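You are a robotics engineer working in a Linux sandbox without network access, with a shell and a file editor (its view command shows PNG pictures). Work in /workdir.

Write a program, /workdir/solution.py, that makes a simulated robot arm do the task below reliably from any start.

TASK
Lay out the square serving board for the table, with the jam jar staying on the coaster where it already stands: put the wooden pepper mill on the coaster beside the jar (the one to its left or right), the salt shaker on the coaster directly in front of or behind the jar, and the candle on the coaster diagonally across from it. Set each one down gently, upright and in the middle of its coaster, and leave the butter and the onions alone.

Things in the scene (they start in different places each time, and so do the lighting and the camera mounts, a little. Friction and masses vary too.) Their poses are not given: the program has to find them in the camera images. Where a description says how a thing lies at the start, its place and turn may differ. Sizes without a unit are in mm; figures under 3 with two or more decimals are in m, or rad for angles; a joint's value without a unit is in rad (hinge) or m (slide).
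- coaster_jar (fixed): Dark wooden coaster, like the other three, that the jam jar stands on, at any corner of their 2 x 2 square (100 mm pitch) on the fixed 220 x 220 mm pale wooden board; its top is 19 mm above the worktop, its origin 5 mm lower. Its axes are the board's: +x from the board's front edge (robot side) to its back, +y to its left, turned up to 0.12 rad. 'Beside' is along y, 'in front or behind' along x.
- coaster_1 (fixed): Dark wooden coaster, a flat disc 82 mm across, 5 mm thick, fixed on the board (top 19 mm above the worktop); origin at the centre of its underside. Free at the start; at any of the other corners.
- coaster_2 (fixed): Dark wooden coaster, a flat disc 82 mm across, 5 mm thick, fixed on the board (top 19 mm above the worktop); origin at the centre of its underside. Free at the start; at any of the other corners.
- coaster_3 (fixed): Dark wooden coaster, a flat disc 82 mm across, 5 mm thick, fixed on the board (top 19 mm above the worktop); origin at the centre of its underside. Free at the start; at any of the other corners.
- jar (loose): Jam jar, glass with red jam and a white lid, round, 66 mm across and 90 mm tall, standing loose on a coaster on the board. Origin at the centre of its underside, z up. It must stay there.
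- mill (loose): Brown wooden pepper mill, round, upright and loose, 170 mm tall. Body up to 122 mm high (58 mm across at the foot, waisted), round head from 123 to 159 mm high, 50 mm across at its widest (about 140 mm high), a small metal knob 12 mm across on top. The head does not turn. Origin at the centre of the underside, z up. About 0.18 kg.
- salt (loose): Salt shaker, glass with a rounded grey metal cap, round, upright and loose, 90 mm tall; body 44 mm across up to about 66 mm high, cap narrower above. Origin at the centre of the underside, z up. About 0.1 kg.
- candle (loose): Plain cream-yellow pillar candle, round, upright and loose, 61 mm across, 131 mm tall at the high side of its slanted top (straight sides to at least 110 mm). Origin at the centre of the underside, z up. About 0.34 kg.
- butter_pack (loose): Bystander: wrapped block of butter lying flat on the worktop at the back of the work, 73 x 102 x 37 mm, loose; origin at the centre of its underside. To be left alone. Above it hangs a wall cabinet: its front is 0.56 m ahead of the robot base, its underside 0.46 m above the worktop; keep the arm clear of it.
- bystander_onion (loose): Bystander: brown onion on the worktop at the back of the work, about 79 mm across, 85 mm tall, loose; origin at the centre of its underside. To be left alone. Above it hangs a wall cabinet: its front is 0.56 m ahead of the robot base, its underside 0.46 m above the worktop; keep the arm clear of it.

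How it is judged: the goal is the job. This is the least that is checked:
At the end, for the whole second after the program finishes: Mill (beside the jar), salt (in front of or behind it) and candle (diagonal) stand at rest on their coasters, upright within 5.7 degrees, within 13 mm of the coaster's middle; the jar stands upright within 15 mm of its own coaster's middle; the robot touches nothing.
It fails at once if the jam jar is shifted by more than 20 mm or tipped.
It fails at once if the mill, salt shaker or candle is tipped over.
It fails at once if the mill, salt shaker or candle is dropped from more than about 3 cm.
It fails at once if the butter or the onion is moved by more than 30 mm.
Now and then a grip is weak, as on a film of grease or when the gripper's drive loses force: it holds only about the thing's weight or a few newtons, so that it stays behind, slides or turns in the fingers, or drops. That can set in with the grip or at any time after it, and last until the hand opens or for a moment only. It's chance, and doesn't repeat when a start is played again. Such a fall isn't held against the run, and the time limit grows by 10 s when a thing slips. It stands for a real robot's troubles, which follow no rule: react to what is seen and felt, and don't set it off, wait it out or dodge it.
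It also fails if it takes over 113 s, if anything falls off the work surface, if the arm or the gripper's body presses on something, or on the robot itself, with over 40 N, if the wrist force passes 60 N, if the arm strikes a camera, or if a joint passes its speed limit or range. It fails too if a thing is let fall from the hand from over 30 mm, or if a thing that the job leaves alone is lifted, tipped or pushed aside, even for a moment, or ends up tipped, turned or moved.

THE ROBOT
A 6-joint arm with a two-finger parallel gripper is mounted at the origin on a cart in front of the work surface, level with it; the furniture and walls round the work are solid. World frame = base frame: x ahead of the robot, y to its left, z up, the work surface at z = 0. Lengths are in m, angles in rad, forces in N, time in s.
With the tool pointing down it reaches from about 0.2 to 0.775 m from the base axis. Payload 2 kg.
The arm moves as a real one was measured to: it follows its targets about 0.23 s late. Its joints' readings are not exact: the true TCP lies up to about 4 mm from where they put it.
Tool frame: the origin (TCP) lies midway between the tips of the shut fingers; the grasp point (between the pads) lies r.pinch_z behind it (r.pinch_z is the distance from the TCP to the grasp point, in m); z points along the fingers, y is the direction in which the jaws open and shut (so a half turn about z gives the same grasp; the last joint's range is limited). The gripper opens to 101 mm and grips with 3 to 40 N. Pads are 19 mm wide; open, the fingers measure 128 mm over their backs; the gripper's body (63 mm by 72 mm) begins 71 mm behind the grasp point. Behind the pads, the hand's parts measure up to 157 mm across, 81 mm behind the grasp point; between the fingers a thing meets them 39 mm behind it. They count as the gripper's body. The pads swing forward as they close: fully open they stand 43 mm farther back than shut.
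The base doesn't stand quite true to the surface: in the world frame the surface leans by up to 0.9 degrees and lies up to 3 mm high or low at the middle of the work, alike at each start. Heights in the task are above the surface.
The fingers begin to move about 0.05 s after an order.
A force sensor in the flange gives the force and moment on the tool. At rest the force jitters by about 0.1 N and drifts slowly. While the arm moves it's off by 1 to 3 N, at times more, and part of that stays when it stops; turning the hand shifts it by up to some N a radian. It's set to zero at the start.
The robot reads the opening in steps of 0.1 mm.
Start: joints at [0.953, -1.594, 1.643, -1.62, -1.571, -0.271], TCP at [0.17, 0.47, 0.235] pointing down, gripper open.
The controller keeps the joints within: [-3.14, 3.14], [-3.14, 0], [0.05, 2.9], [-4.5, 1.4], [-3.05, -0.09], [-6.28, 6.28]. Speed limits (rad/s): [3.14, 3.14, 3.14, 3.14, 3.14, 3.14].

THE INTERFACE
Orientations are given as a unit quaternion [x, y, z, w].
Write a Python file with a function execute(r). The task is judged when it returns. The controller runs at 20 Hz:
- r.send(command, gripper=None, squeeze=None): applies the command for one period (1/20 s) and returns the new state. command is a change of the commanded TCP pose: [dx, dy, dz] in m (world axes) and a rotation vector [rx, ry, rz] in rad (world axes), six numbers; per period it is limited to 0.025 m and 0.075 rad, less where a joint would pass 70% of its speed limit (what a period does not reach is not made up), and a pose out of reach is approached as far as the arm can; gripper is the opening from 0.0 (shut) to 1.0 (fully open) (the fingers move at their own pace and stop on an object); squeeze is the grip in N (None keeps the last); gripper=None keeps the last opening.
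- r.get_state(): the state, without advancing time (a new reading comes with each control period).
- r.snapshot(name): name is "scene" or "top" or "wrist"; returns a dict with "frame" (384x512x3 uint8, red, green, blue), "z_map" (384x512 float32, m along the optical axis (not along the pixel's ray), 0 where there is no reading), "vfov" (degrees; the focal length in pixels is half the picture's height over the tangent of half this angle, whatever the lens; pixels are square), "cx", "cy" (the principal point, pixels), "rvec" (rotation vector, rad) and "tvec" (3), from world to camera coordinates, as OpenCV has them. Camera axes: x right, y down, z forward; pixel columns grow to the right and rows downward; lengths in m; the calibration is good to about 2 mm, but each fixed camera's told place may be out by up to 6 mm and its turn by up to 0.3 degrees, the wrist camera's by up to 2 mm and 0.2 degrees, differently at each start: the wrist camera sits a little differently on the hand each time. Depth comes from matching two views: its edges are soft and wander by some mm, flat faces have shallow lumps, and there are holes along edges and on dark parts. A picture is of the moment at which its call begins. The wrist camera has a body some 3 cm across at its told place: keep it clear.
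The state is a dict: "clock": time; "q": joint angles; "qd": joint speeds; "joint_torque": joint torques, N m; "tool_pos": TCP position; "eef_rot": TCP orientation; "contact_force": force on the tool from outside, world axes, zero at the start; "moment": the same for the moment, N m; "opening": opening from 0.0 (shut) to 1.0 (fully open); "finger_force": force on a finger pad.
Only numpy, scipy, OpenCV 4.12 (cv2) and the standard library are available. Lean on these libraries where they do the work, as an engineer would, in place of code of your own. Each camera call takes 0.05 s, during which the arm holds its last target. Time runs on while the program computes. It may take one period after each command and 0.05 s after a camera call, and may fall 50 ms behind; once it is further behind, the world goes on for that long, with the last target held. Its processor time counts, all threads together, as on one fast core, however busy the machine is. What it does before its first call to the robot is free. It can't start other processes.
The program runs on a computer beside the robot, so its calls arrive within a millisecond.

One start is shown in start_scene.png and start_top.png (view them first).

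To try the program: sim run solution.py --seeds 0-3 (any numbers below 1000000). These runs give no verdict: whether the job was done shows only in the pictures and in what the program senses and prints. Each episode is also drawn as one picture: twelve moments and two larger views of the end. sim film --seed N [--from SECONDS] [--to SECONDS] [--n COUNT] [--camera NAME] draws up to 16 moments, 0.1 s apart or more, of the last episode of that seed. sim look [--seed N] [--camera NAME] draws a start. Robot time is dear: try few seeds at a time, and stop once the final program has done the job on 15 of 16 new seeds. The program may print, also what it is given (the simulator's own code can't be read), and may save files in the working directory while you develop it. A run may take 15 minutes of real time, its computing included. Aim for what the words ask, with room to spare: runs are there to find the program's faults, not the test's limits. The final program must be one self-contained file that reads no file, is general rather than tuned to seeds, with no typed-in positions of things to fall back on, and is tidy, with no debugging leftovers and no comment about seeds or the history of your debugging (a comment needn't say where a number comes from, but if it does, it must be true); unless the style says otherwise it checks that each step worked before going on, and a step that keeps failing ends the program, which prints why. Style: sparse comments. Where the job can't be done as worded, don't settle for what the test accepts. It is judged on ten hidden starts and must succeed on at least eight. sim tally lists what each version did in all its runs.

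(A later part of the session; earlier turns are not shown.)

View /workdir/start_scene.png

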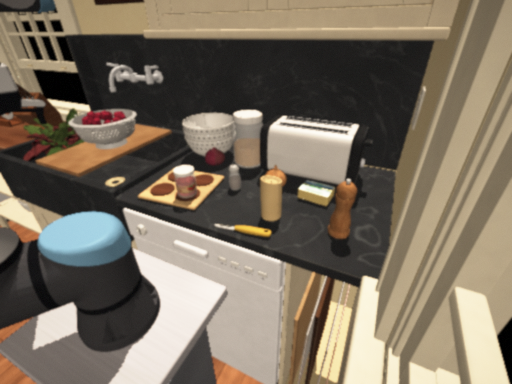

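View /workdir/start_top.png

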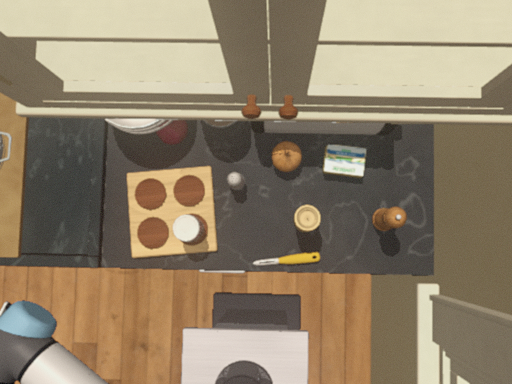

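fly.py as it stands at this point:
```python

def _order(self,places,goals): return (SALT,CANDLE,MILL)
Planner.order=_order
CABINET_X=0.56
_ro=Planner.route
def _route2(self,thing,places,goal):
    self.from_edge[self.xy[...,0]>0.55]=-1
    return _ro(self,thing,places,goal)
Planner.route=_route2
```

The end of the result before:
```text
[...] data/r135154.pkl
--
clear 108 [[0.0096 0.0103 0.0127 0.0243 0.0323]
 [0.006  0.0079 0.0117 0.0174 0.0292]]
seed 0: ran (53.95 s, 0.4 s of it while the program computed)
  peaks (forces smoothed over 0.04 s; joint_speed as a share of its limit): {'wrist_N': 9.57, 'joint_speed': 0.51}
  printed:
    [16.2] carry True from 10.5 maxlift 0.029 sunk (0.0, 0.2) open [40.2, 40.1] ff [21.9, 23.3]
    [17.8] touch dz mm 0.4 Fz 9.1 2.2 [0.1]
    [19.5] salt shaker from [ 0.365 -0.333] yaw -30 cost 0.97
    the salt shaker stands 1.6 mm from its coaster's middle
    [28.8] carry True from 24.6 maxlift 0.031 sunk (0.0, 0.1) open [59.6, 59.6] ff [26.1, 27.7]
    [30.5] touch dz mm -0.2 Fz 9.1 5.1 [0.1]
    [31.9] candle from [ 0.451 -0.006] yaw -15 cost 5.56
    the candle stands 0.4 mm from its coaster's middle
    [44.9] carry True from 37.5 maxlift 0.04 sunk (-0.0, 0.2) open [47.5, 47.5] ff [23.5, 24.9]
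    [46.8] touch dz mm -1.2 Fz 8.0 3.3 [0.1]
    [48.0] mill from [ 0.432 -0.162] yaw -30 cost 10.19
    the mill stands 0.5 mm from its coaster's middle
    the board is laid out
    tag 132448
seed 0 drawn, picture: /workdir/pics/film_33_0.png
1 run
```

```bash
cd /workdir; sed -i 's/self.from_edge\[self.xy\[...,0\]>0.55\]=-1/self.from_edge[(self.xy[...,0]>0.525)|(self.xy[...,0]<0.35)]=-5/' fly.py; cat solution.py dbg_tail.py fly.py > dbg.py; sim run dbg.py --seeds 0 | cut -c1-170; sim film --seed 0 --from 25 --to 33 --n 12 --camera scene
```

```text
seed 0: ran (56.56 s, 0.31 s of it while the program computed)
  peaks (forces smoothed over 0.04 s; joint_speed as a share of its limit): {'wrist_N': 8.3, 'joint_speed': 0.54}
  printed:
    [16.3] carry True from 10.6 maxlift 0.029 sunk (-0.0, 1.8) open [39.3, 38.6] ff [22.2, 23.6]
    [17.9] touch dz mm 0.5 Fz 8.3 1.9 [1.8]
    [19.5] salt shaker from [ 0.365 -0.333] yaw -15 cost 1.08
    the salt shaker stands 0.5 mm from its coaster's middle
    [31.3] carry True from 24.7 maxlift 0.119 sunk (-0.0, 0.1) open [60.1, 60.1] ff [25.0, 27.9]
    [33.0] touch dz mm -0.2 Fz 9.5 5.5 [0.1]
    [34.4] candle from [ 0.451 -0.005] yaw -60 cost 11.4
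    the candle stands 0.4 mm from its coaster's middle
    [47.5] carry True from 40.1 maxlift 0.122 sunk (-0.0, 0.2) open [47.5, 47.5] ff [23.5, 24.9]
    [49.4] touch dz mm -1.2 Fz 7.7 3.6 [0.1]
    [50.6] mill from [ 0.432 -0.162] yaw -30 cost 13.73
    the mill stands 0.6 mm from its coaster's middle
    the board is laid out
    tag 132448
seed 0 drawn, picture: /workdir/pics/film_34_0.png
1 run
picture: /workdir/pics/part_5_0.png
```

View /workdir/pics/part_5_0.png

```bash
cd /workdir; sed -n '1,60p;345,620p' solution.py
```

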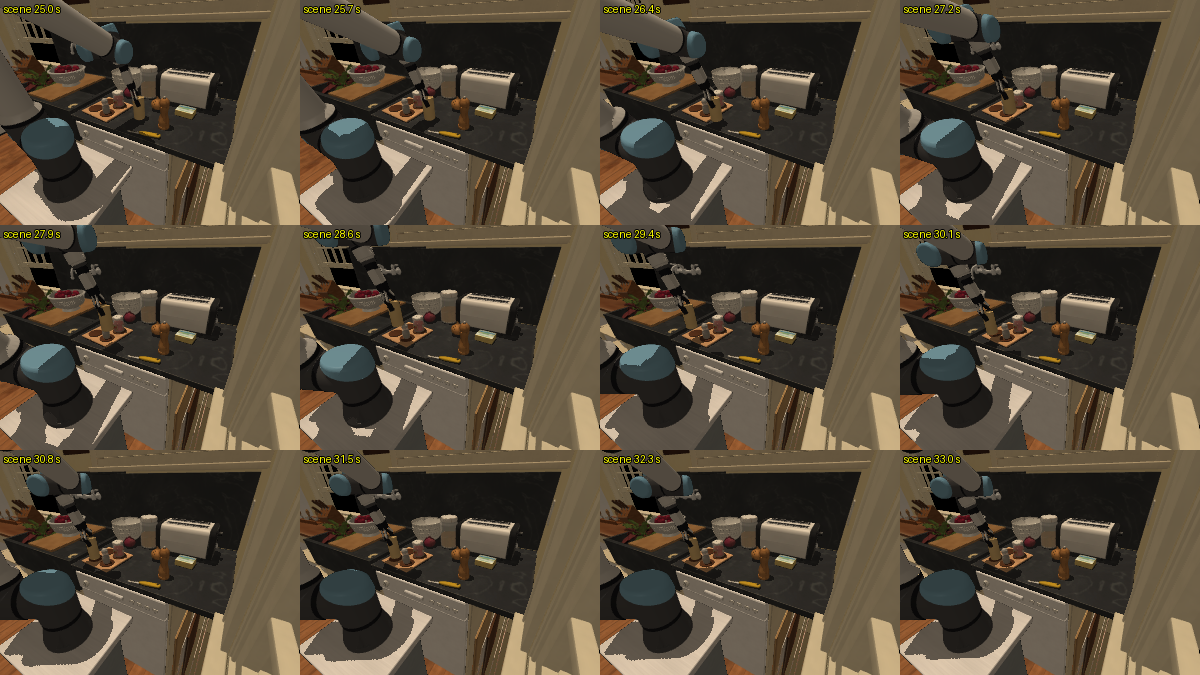

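```text
"""Lay out the serving board: mill beside the jar, salt in line with it, candle diagonal.

The top camera finds the things and the wrist camera measures them. Each is carried just above
the surface, round the others, watched for slipping, set down by feel and then checked.
"""
from dataclasses import dataclass
from itertools import permutations

import cv2
import numpy as np
from scipy import ndimage, sparse
from scipy.sparse.csgraph import dijkstra
from scipy.spatial.transform import Rotation

PERIOD = 0.05
MAX_OPENING = 0.101
SQUEEZE = 25.0
LEAN = np.radians(18)  # the hand leans back, which keeps the wrist off the cabinet and the wall
YAWS = np.radians([30, 15, 0, -15, -30, -45, -60])
SURVEY_YAW = np.radians(-25)
TRAVEL_Z = 0.235
CABINET_X = 0.56
WRIST_BACK, WRIST_RADIUS = 0.333, 0.07
HAND_DEPTH = 0.2  # anything nearer to the wrist camera may be the hand itself
COASTER_TOP, COASTER_RADIUS, PITCH, BOARD_SIDE = 0.019, 0.041, 0.1, 0.22
GAP = 0.010  # under a carried thing
PICK_ROOM, RELEASE_ROOM = 0.017, 0.010  # opening beyond the thing's width
CARRY_SPEED = 0.12
SLIP = 0.003
CENTRED = 0.005
ATTEMPTS = 6
CELL = 0.005
UP = np.array([0.0, 0.0, 1.0])


@dataclass(frozen=True)
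class Thing:
    name: str
    height: float
    radius: float
    top_width: float  # of the uppermost 25 mm
    grip_height: float
    grip_width: float
    grey: bool


MILL = Thing("mill", 0.170, 0.029, 0.047, 0.137, 0.050, False)
SALT = Thing("salt shaker", 0.090, 0.022, 0.036, 0.047, 0.042, True)
CANDLE = Thing("candle", 0.131, 0.031, 0.061, 0.104, 0.061, False)
JAR = Thing("jam jar", 0.090, 0.033, 0.064, 0.0, 0.0, True)
THINGS = (MILL, SALT, CANDLE)


class Failure(Exception):
    """The job cannot go on."""


class Retry(Exception):
    """A step did not work, but may be tried again."""

        yaws = YAWS[YAWS < np.arctan2(start[1], start[0]) + np.radians(39)]
        routes = [self._route(thing, yaw, start, goal, grown, under) for yaw in yaws]
        return min(filter(None, routes), key=lambda route: route.cost, default=None)

    def order(self, places, goals):
        """The order in which the things are least in each other's way."""
        costs = {}

        def cost(thing, done):
            if (thing, done) not in costs:
                now = {t: goals[t] if t in done else xy for t, xy in places.items()}
                route = self.route(thing, now, goals[thing])
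                costs[thing, done] = route.cost if route else np.inf
            return costs[thing, done]

        def total(order):
            return sum(cost(thing, frozenset(order[:i])) for i, thing in enumerate(order))

        return min(permutations(places), key=total)


# ---------------------------------------------------------------- moving

class Arm:
    def __init__(self, r):
        self.r = r
        self.state = r.get_state()
        self.target = np.array(self.state["tool_pos"])
        self.rotation = Rotation.from_quat(self.state["eef_rot"])

    @property
    def position(self):
        return np.array(self.state["tool_pos"])

    @property
    def force(self):
        return np.array(self.state["contact_force"])

    @property
    def opening(self):
        return self.state["opening"] * MAX_OPENING

    @property
    def gripping(self):
        return self.state["finger_force"] > 0.4 * SQUEEZE

    def step(self, target=None, rotation=None, **grip):
        shift = np.zeros(3) if target is None else target - self.target
        shift *= 0.024 / max(np.linalg.norm(shift), 0.024)
        turn = Rotation.identity() if rotation is None else rotation * self.rotation.inv()
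        self.state = self.r.send(np.r_[shift, turn.as_rotvec()], **grip)
        self.target = self.target + shift
        self.rotation = turn * self.rotation

    def halt(self, position):
        """Take back the target's lead over the arm."""
        while distance(self.target, position) > 1e-6:
            self.step(position)
        for _ in range(6):
            self.step()

    def move(self, target, yaw=None, speed=0.25, max_force=20.0, tolerance=0.0007):
        start, facing, force = self.target, self.rotation, self.force
        turn = np.zeros(3) if yaw is None else (hand_rotation(yaw) * facing.inv()).as_rotvec()
        duration = max(distance(start, target) / speed, np.linalg.norm(turn) / 0.8, 0.25)
        periods = int(duration / PERIOD) + 1
        for n in range(1, periods + 30):
            share = (1 - np.cos(np.pi * min(n / periods, 1))) / 2
            self.step(start + share * (target - start), Rotation.from_rotvec(share * turn) * facing)
            if distance(self.force, force) > max_force:
                back = start - self.position
                self.halt(self.position + back * 0.005 / max(np.linalg.norm(back), 0.005))
                raise Retry("the hand met something on its way")
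            if n >= periods and distance(self.position, target) < tolerance:
                return
        if distance(self.position, target) > 0.004:
            raise Failure("the arm does not reach its target")

    def rise(self):
        self.move(np.r_[self.target[:2], TRAVEL_Z], speed=0.15, max_force=40.0, tolerance=0.01)

    def grip(self, opening):
        """Move the fingers and wait until they have stopped."""
        recent = []
        while len(recent) < 5 or (np.ptp(recent[-3:]) > 0.0003 and len(recent) < 40):
            self.step(gripper=opening / MAX_OPENING, squeeze=SQUEEZE)
            recent.append(self.opening)

    def feel_down(self, lowest, creep_below):
        """Lower the TCP until something is felt, or to the lowest z allowed."""
        readings = []
        for _ in range(3):
            self.step()
            readings.append(self.force[2])
        while self.target[2] > lowest and self.force[2] - np.mean(readings) < 2.5:
            speed = 0.014 if self.target[2] > creep_below else 0.006
            self.step(self.target - speed * PERIOD * UP)
        self.halt(np.r_[self.target[:2], self.position[2]])


class Hold:
    """A thing in the fingers, its underside `offset` short of the TCP, seen by the wrist camera."""

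    def __init__(self, arm, thing, offset):
        self.arm, self.thing, self.offset = arm, thing, offset
        view = View(arm.r.snapshot("wrist"))
        from_top = view.points - (self.foot + thing.height * UP)
        self.pixels = ((view.depth > 0) & (np.abs(from_top[..., 2] + 0.01) < 0.018)
                       & (distance(from_top[..., :2], 0) < 0.3 * thing.top_width))
        if self.pixels.sum() < 50:
            raise Retry("it is not seen between the fingers")
        self.depth = view.depth[self.pixels]

    @property
    def foot(self):
        return self.arm.position - self.offset

    def sunk(self):
        """How far it has slid down since it was gripped."""
        depth = self.arm.r.snapshot("wrist")["z_map"][self.pixels]
        seen = depth > 0
        return float(np.median(depth[seen] - self.depth[seen])) if seen.any() else np.inf


# ---------------------------------------------------------------- the job

class Job:
    def __init__(self, r):
        self.r = r
        self.arm = Arm(r)
        wrist = View(r.snapshot("wrist"))
        self.camera_in_tool = self.arm.rotation.inv().apply(wrist.eye - self.arm.position)
        self.free_force = self.arm.force
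        self.survey()

    def look(self, xy, yaw):
        """A wrist picture from straight above xy."""
        offset = hand_rotation(yaw).apply(self.camera_in_tool)
        self.arm.move(np.r_[xy - offset[:2], TRAVEL_Z], yaw)
        return View(self.r.snapshot("wrist"))

    def survey(self):
        for _ in range(ATTEMPTS):
            top = View(self.r.snapshot("top"))
            self.plane = find_worktop(top)
            board = find_board(top, self.plane)
            rough = {thing: find(top, self.plane, thing) for thing in THINGS}
            missing = [thing.name for thing in THINGS if rough[thing] is None]
            if board is not None and not missing:
                break
        else:
            raise Failure(f"the top camera does not find the {', '.join(missing) or 'board'}")

        views = [self.look(board, SURVEY_YAW)]
        for _ in range(ATTEMPTS):
            self.goals = find_coasters(views[0], Plane(views[0].solid_points()[::10]), board)
            if self.goals:
                break
            views[0] = View(self.r.snapshot("wrist"))
        else:
            raise Failure("three free coasters were not found on the board")

        self.places = {}
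        for thing in sorted(THINGS, key=lambda t: distance(rough[t], board)):
            self.places[thing], view = self.locate(thing, rough[thing], SURVEY_YAW, [0.0])
            views.append(view)
        points = np.vstack([view.solid_points()[::2] for view in views])
        self.plane = Plane(points[::20])
        if find(views[0], self.plane, JAR, COASTER_TOP, self.goals[JAR]) is None:
            raise Failure("the jam jar is not on the fourth coaster")
        self.planner = Planner(self.plane, points, self.places, self.goals, self.r.pinch_z)

    def locate(self, thing, xy, yaw, bases=None):
        """Measure where the thing stands, from straight above it."""
        for _ in range(3):
            view = self.look(xy, yaw)
            sightings = (find(view, self.plane, thing, base, xy)
                         for base in bases or [self.planner.base(thing, xy), 0.0, COASTER_TOP])
            found = next((s for s in sightings if s is not None), None)
            if found is not None:
                if distance(found, xy) < 0.015:
                    return found, view
                xy = found
        raise Failure(f"the {thing.name} is not seen standing upright")

    def plan(self, thing):
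        route = self.planner.route(thing, self.places, self.goals[thing])
        if route is None:
            raise Failure(f"there is no clear way to take the {thing.name} to its coaster")
        return route

    def world(self, xy, height):
        return np.r_[xy, self.plane.z(xy) + height]

    def pick(self, thing, yaw, offset):
        arm, xy = self.arm, self.places[thing]
        tcp = self.world(xy, self.planner.base(thing, xy)) + offset
        arm.move(np.r_[tcp[:2], TRAVEL_Z], yaw, tolerance=0.003)
        arm.move(tcp, speed=0.12, max_force=10.0)
        self.free_force = arm.force
        arm.grip(0.0)
        if abs(arm.opening - thing.grip_width) > 0.006:
            raise Retry(f"the fingers closed to {arm.opening * 1000:.0f} mm")
        if not arm.gripping:
            raise Retry("the grip is weak")
        return Hold(arm, thing, offset)

    def carry(self, hold, path):
        """Follow the path. Returns False, with the arm stopped, if the thing slips or catches."""
        arm = self.arm
        path = np.vstack([arm.target, path + np.outer(self.plane.z(path), UP) + hold.offset])
        steps = np.diff(path, axis=0) * [1, 1, 2]  # climbs are taken at half speed
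        along = np.r_[0, np.cumsum(distance(steps, 0) + 1e-9)]
        done, overdue = 0.0, 0
        while done < along[-1] or distance(arm.position, path[-1]) > 0.001:
            ramp = np.sqrt(0.4 * min(done, along[-1] - done)) + 0.02
            done = min(done + min(CARRY_SPEED, ramp) * 2 * PERIOD, along[-1])
            before = arm.position
            arm.step(np.array([np.interp(done, along, axis) for axis in path.T]))
            slipping = hold.sunk() > SLIP or not arm.gripping
            over_obstacle = self.plane.height(hold.foot) > 0.04
            lifted = distance(arm.position, path[0]) > 0.005
            caught = distance(arm.force, self.free_force) > (15 if lifted else 35)
            if caught or (slipping and not over_obstacle):
                arm.halt(np.r_[before[:2], max(arm.position[2], arm.target[2])])
                print(f"the {hold.thing.name} {'caught' if caught else 'slipped'}; setting it down")
                return False
            overdue += done == along[-1]
            if overdue > 20:
                break
        return True

    def set_down(self, hold, doubt=0.003):
        """Lower the thing until it lands, which may be up to `doubt` sooner than expected."""
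        xy = hold.foot[:2]
        ground = self.world(xy, self.planner.base(hold.thing, xy))
        z = (ground + hold.offset)[2] + hold.sunk()
        self.arm.feel_down(z - 0.005, z + doubt)

    def stands_firm(self, hold):
        on_worktop = self.plane.height(hold.foot) - hold.sunk() < 0.003
        return on_worktop or self.planner.level(hold.thing, hold.foot)

    def regrip(self, hold, room):
        """Grip again with the fingers staying round the thing, so that it cannot topple."""
        arm, thing = self.arm, hold.thing
        sunk = np.clip(hold.sunk(), 0, 0.03)
        z = arm.position[2] - sunk
        arm.step(gripper=(thing.grip_width + room) / MAX_OPENING)
        arm.feel_down(z - 0.002, -np.inf)
        arm.grip(0.0)
        if arm.opening < 0.7 * thing.grip_width:
            raise Retry("it has left the fingers")
        return Hold(arm, thing, hold.offset + (arm.position[2] - z) * UP)

    def transfer(self, thing, route):
        """One try at taking the thing to its coaster. Ends with the hand open and up."""
        arm, offset = self.arm, self.planner.tcp_offset(thing, route.yaw)
        try:
            hold = self.pick(thing, route.yaw, offset)
            arrived = self.carry(hold, route.path)
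            self.set_down(hold)
            for room in (0.004, 0.010, PICK_ROOM):
                if arrived or self.stands_firm(hold):
                    break
                hold = self.regrip(hold, room)
                stretch = self.planner.to_level_ground(thing, route.path, hold.foot[:2])
                # Gripped on an edge, it may hang askew and lower than it should.
                arrived = self.carry(hold, stretch + 0.004 * UP)
                self.set_down(hold, doubt=0.01)
        except Retry as why:
            print(f"{thing.name}: {why}")
        self.places[thing] = (arm.position - offset)[:2]
        arm.grip(max(arm.opening, thing.grip_width + RELEASE_ROOM))
        arm.rise()
```

```bash
cd /workdir; sim run solution.py --seeds 100-107
```

```text
seed 100: ran (54.3 s, 1.1 s of it while the program computed)
  peaks (forces smoothed over 0.04 s; joint_speed as a share of its limit): {'wrist_N': 7.68, 'joint_speed': 0.51}
  printed:
    the mill stands 0.2 mm from its coaster's middle
    the candle stands 0.7 mm from its coaster's middle
    the salt shaker stands 0.8 mm from its coaster's middle
    the board is laid out
seed 101: ran (56.14 s, 0.99 s of it while the program computed)
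  peaks (forces smoothed over 0.04 s; joint_speed as a share of its limit): {'wrist_N': 7.4, 'joint_speed': 0.47}
  printed:
    the mill stands 0.3 mm from its coaster's middle
    the candle stands 0.4 mm from its coaster's middle
    the salt shaker stands 1.6 mm from its coaster's middle
    the board is laid out
seed 102: ran (56.28 s, 1.07 s of it while the program computed)
  peaks (forces smoothed over 0.04 s; joint_speed as a share of its limit): {'wrist_N': 8.46, 'joint_speed': 0.59}
  printed:
    the mill stands 0.5 mm from its coaster's middle
    the candle stands 0.9 mm from its coaster's middle
    the salt shaker stands 0.7 mm from its coaster's middle
    the board is laid out
seed 103: ran (64.43 s, 1.18 s of it while the program computed)
  peaks (forces smoothed over 0.04 s; joint_speed as a share of its limit): {'wrist_N': 8.56, 'joint_speed': 0.58}
  printed:
    the mill stands 0.3 mm from its coaster's middle
    the candle stands 0.8 mm from its coaster's middle
    the salt shaker slipped; setting it down
    the salt shaker stands 2.2 mm from its coaster's middle
    the board is laid out
seed 104: ran (52.14 s, 1.04 s of it while the program computed)
  peaks (forces smoothed over 0.04 s; joint_speed as a share of its limit): {'wrist_N': 8.75, 'joint_speed': 0.42}
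  printed:
    the salt shaker stands 1.4 mm from its coaster's middle
    the candle stands 0.3 mm from its coaster's middle
    the mill stands 0.5 mm from its coaster's middle
    the board is laid out
seed 105: ran (51.39 s, 1.09 s of it while the program computed)
  peaks (forces smoothed over 0.04 s; joint_speed as a share of its limit): {'wrist_N': 6.6, 'joint_speed': 0.33}
  printed:
    the mill stands 3.0 mm from its coaster's middle
    the salt shaker stands 0.3 mm from its coaster's middle
    the candle stands 0.6 mm from its coaster's middle
    the board is laid out
seed 106: ran (54.12 s, 0.87 s of it while the program computed)
  peaks (forces smoothed over 0.04 s; joint_speed as a share of its limit): {'wrist_N': 7.72, 'joint_speed': 0.58}
  printed:
    the mill stands 0.2 mm from its coaster's middle
    the salt shaker stands 1.1 mm from its coaster's middle
    the candle stands 0.2 mm from its coaster's middle
    the board is laid out
seed 107: ran (55.28 s, 0.93 s of it while the program computed)
  peaks (forces smoothed over 0.04 s; joint_speed as a share of its limit): {'wrist_N': 7.76, 'joint_speed': 0.47}
  printed:
    the mill stands 0.4 mm from its coaster's middle
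    the salt shaker stands 1.7 mm from its coaster's middle
    the candle stands 0.4 mm from its coaster's middle
    the board is laid out
seed 100 drawn, picture: /workdir/pics/film_42_100.png
seed 101 drawn, picture: /workdir/pics/film_42_101.png
seed 102 drawn, picture: /workdir/pics/film_42_102.png
seed 103 drawn, picture: /workdir/pics/film_42_103.png
seed 104 drawn, picture: /workdir/pics/film_42_104.png
seed 105 drawn, picture: /workdir/pics/film_42_105.png
seed 106 drawn, picture: /workdir/pics/film_42_106.png
seed 107 drawn, picture: /workdir/pics/film_42_107.png
8 run
```

```bash
cd /workdir; sim run solution.py --seeds 108-115; python3 - <<'E'
import cv2,glob,numpy as np
for name,rg in(('a',range(100,108)),('b',range(108,116))):
    T=[]
    for s in rg:
        im=cv2.imread(sorted(glob.glob(f'pics/film_*_{s}.png'))[-1]);t=np.hstack([im[675:1125,50:500],cv2.resize(im[790:1010,690:1110],(860,450))]);cv2.putText(t,str(s),(460,30),0,1,(0,255,255),2);T.append(cv2.resize(t,None,fx=.75,fy=.75))
    cv2.imwrite(name+'.png',np.vstack([np.hstack(T[i:i+2]) for i in range(0,8,2)]))
E
```

View /workdir/a.png

View /workdir/b.png

```text
seed 108: ran (53.54 s, 0.84 s of it while the program computed)
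  peaks (forces smoothed over 0.04 s; joint_speed as a share of its limit): {'wrist_N': 9.23, 'joint_speed': 0.39}
  printed:
    the salt shaker stands 1.6 mm from its coaster's middle
    the candle stands 0.4 mm from its coaster's middle
    the mill stands 0.2 mm from its coaster's middle
    the board is laid out
seed 109: ran (53.55 s, 1.1 s of it while the program computed)
  peaks (forces smoothed over 0.04 s; joint_speed as a share of its limit): {'wrist_N': 9.8, 'joint_speed': 0.6}
  printed:
    the mill stands 0.3 mm from its coaster's middle
    the candle stands 0.9 mm from its coaster's middle
    the salt shaker stands 2.5 mm from its coaster's middle
    the board is laid out
seed 110: ran (51.42 s, 1.07 s of it while the program computed)
  peaks (forces smoothed over 0.04 s; joint_speed as a share of its limit): {'wrist_N': 8.37, 'joint_speed': 0.56}
  printed:
    the mill stands 0.2 mm from its coaster's middle
    the candle stands 0.5 mm from its coaster's middle
    the salt shaker stands 1.0 mm from its coaster's middle
    the board is laid out
seed 111: ran (50.5 s, 0.9 s of it while the program computed)
  peaks (forces smoothed over 0.04 s; joint_speed as a share of its limit): {'wrist_N': 9.0, 'joint_speed': 0.58}
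  printed:
    the salt shaker stands 1.1 mm from its coaster's middle
    the mill stands 0.2 mm from its coaster's middle
    the candle stands 0.4 mm from its coaster's middle
    the board is laid out
seed 112: ran (64.57 s, 1.12 s of it while the program computed)
  peaks (forces smoothed over 0.04 s; joint_speed as a share of its limit): {'wrist_N': 8.33, 'joint_speed': 0.58}
  printed:
    the mill stands 0.4 mm from its coaster's middle
    the candle slipped; setting it down
    the candle stands 0.2 mm from its coaster's middle
    the salt shaker stands 2.1 mm from its coaster's middle
    the board is laid out
seed 113: ran (56.17 s, 1.07 s of it while the program computed)
  peaks (forces smoothed over 0.04 s; joint_speed as a share of its limit): {'wrist_N': 7.32, 'joint_speed': 0.44}
  printed:
    the mill stands 0.4 mm from its coaster's middle
    the candle stands 0.0 mm from its coaster's middle
    the salt shaker stands 4.0 mm from its coaster's middle
    the board is laid out
seed 114: ran (70.99 s, 1.24 s of it while the program computed)
  peaks (forces smoothed over 0.04 s; joint_speed as a share of its limit): {'wrist_N': 7.06, 'joint_speed': 0.49}
  printed:
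    the mill slipped; setting it down
    the mill stands 0.3 mm from its coaster's middle
    the candle slipped; setting it down
    the candle stands 0.5 mm from its coaster's middle
    the salt shaker stands 0.5 mm from its coaster's middle
    the board is laid out
seed 115: ran (51.11 s, 0.96 s of it while the program computed)
  peaks (forces smoothed over 0.04 s; joint_speed as a share of its limit): {'wrist_N': 7.3, 'joint_speed': 0.37}
  printed:
    the salt shaker stands 1.5 mm from its coaster's middle
    the candle stands 0.3 mm from its coaster's middle
    the mill stands 0.2 mm from its coaster's middle
    the board is laid out
seed 108 drawn, picture: /workdir/pics/film_50_108.png
seed 109 drawn, picture: /workdir/pics/film_50_109.png
seed 110 drawn, picture: /workdir/pics/film_50_110.png
seed 111 drawn, picture: /workdir/pics/film_50_111.png
seed 112 drawn, picture: /workdir/pics/film_50_112.png
seed 113 drawn, picture: /workdir/pics/film_50_113.png
seed 114 drawn, picture: /workdir/pics/film_50_114.png
seed 115 drawn, picture: /workdir/pics/film_50_115.png
8 run
```

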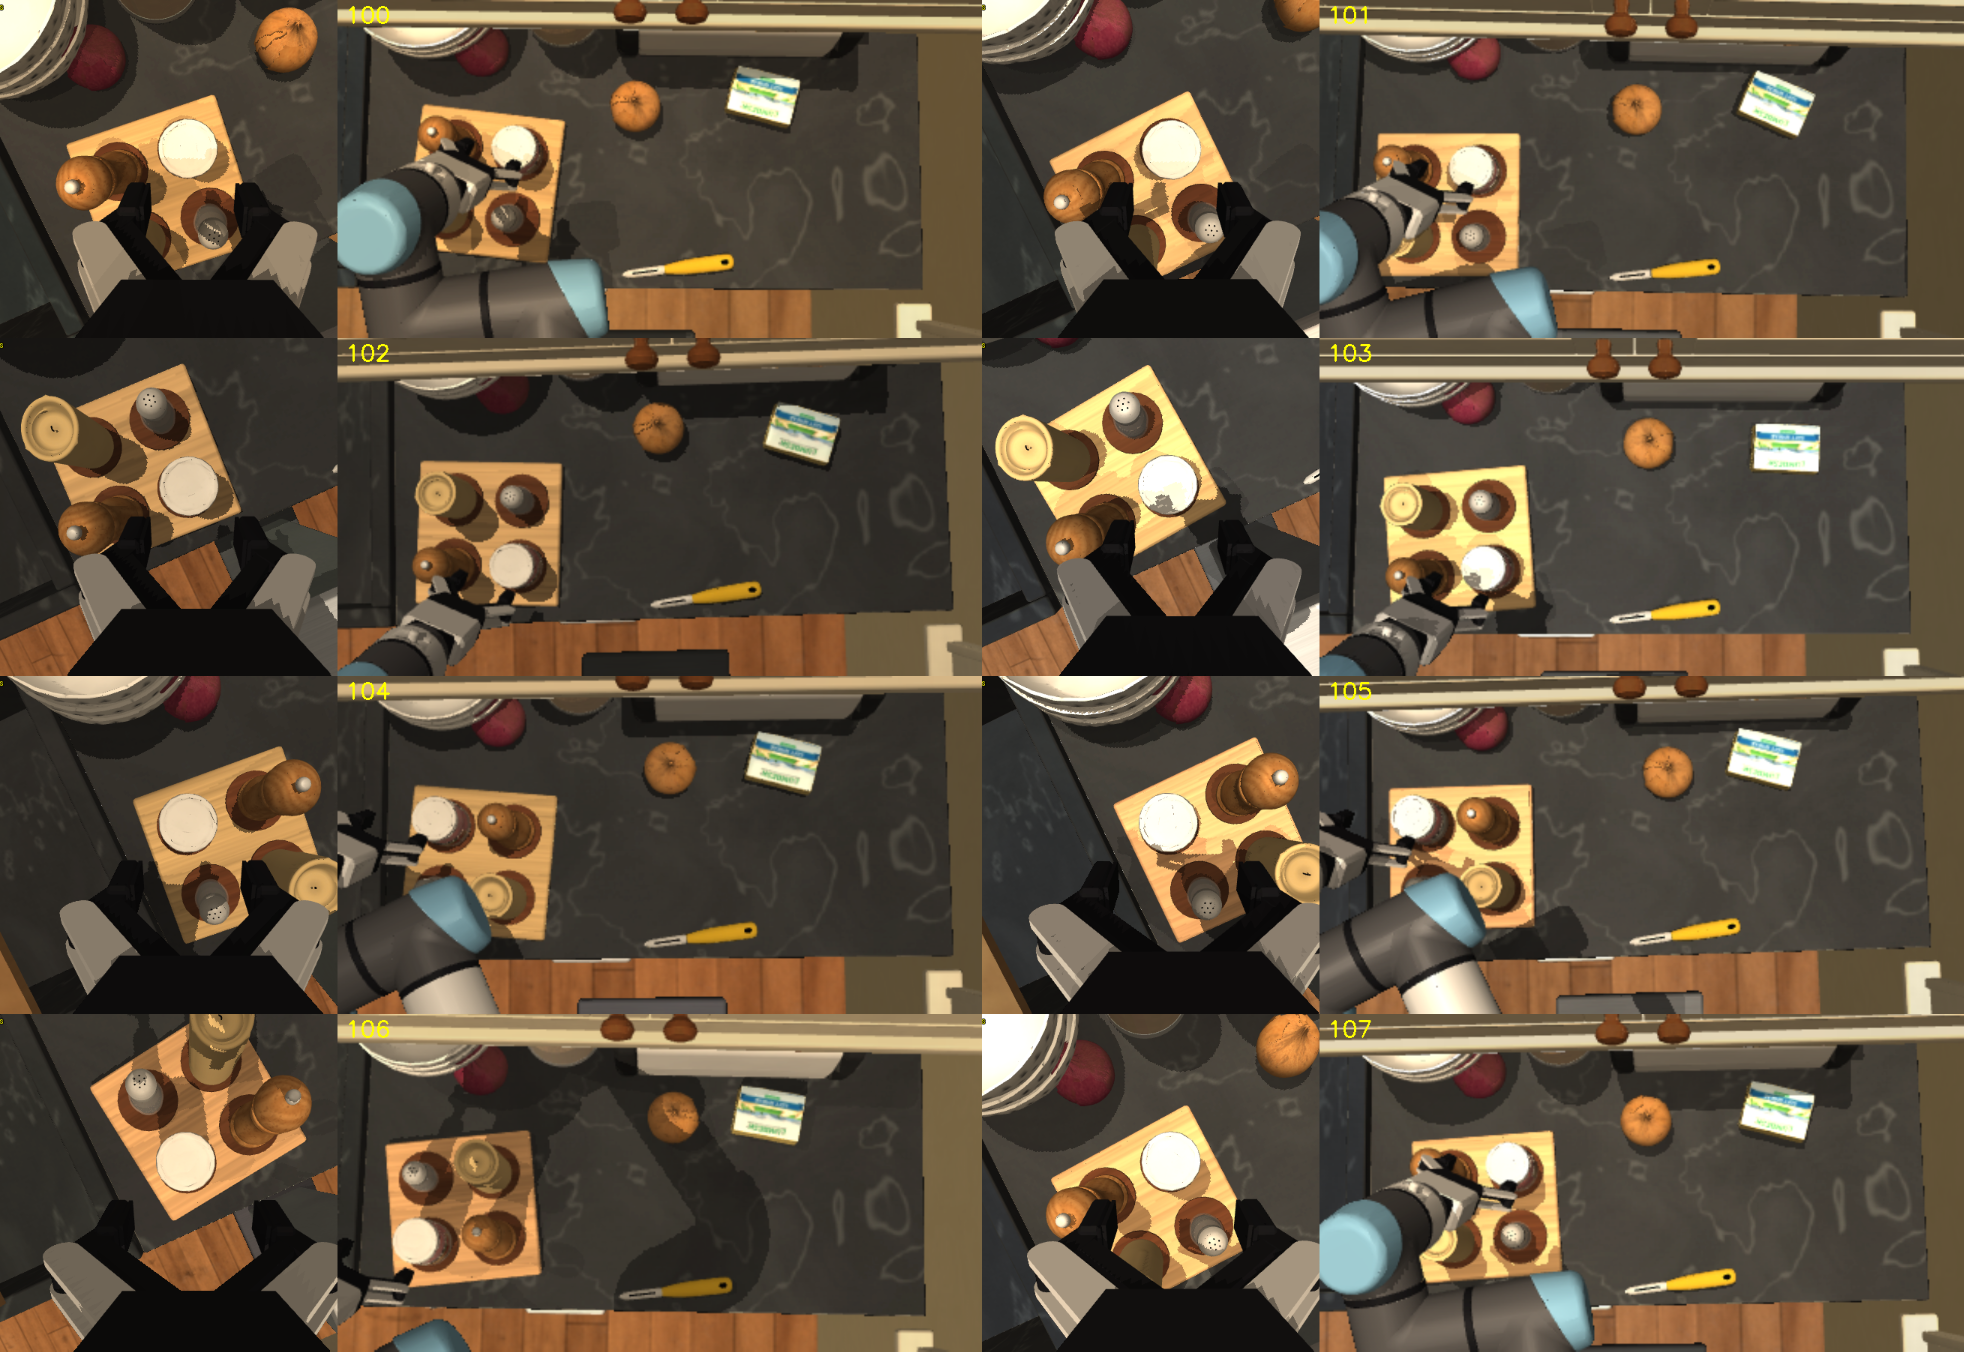

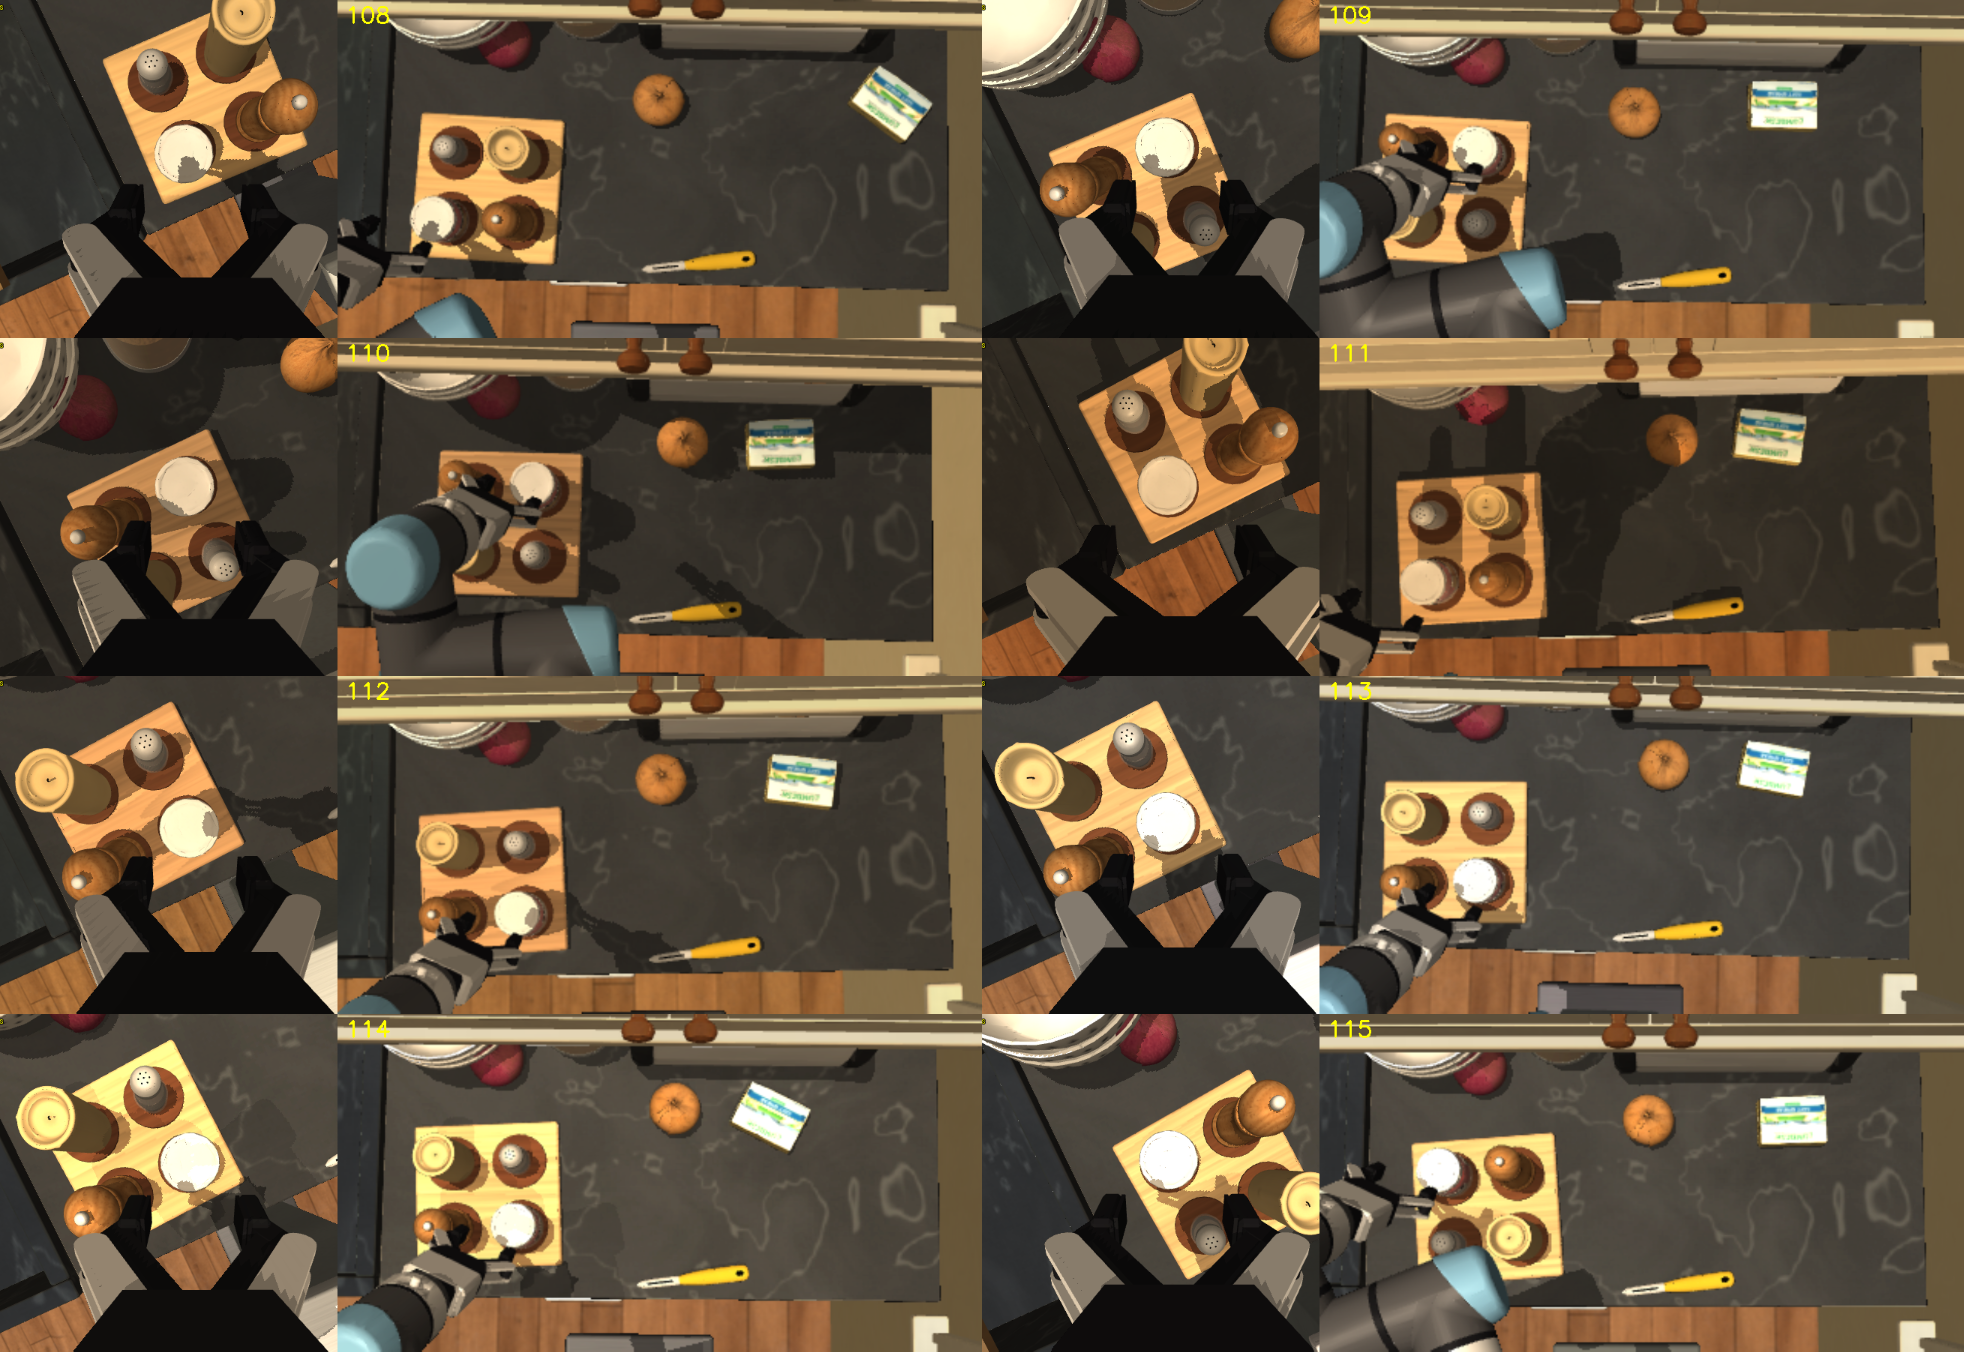

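```bash
cd /workdir; sim film --seed 108 --from 0 --to 53 --n 4 --camera top; sim tally | tail -8; mkdir -p dev; mv cap.py clr.py dbg*.py fly.py g.py inj.py mc* o?.py off.py probe.py v*.py a.png b.png c.png dev/; rm -rf data __pycache__; ls; cp $(ls -t pics/part_*_108.png | head -1) /tmp/p.png
```

View /tmp/p.png

```text
picture: /workdir/pics/part_6_108.png
version 4, dbg.py: 6 runs, on seeds 2-7; peak wrist force 9 N, highest fall 0 mm, largest shift of a thing to be left alone 0 mm
version 5, dbg.py: 4 runs, on seeds 8-11; peak wrist force 6 N, highest fall 3 mm, largest shift of a thing to be left alone 0 mm
version 6, dbg.py: 4 runs, on seeds 8-11; peak wrist force 38 N, highest fall 4 mm, largest shift of a thing to be left alone 0 mm
version 7, dbg.py: 4 runs, on seeds 8-9,12-13; peak wrist force 58 N, highest fall 11 mm, largest shift of a thing to be left alone 0 mm
version 8, dbg.py: 3 runs, on seeds 8,13-14; peak wrist force 11 N, highest fall 585 mm, largest shift of a thing to be left alone 0 mm
version 9, dbg.py: 1 runs, on seeds 0; peak wrist force 10 N, highest fall 0 mm, largest shift of a thing to be left alone 0 mm
version 10, dbg.py: 1 runs, on seeds 0; peak wrist force 8 N, highest fall 0 mm, largest shift of a thing to be left alone 0 mm
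version 11, solution.py as it stands: 16 runs, on seeds 100-115; peak wrist force 10 N, highest fall 0 mm, largest shift of a thing to be left alone 0 mm
dev
pics
solution.py
start_scene.png
start_top.png
```

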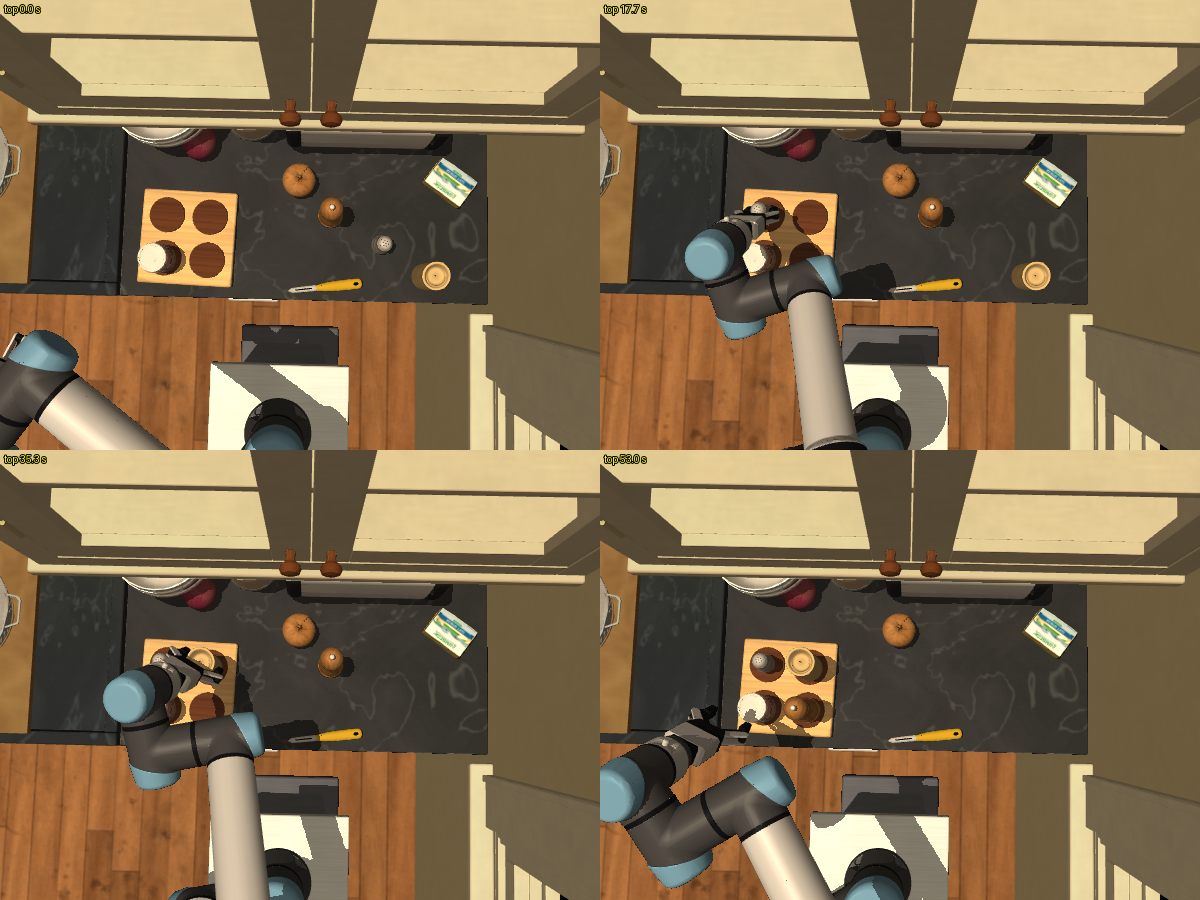

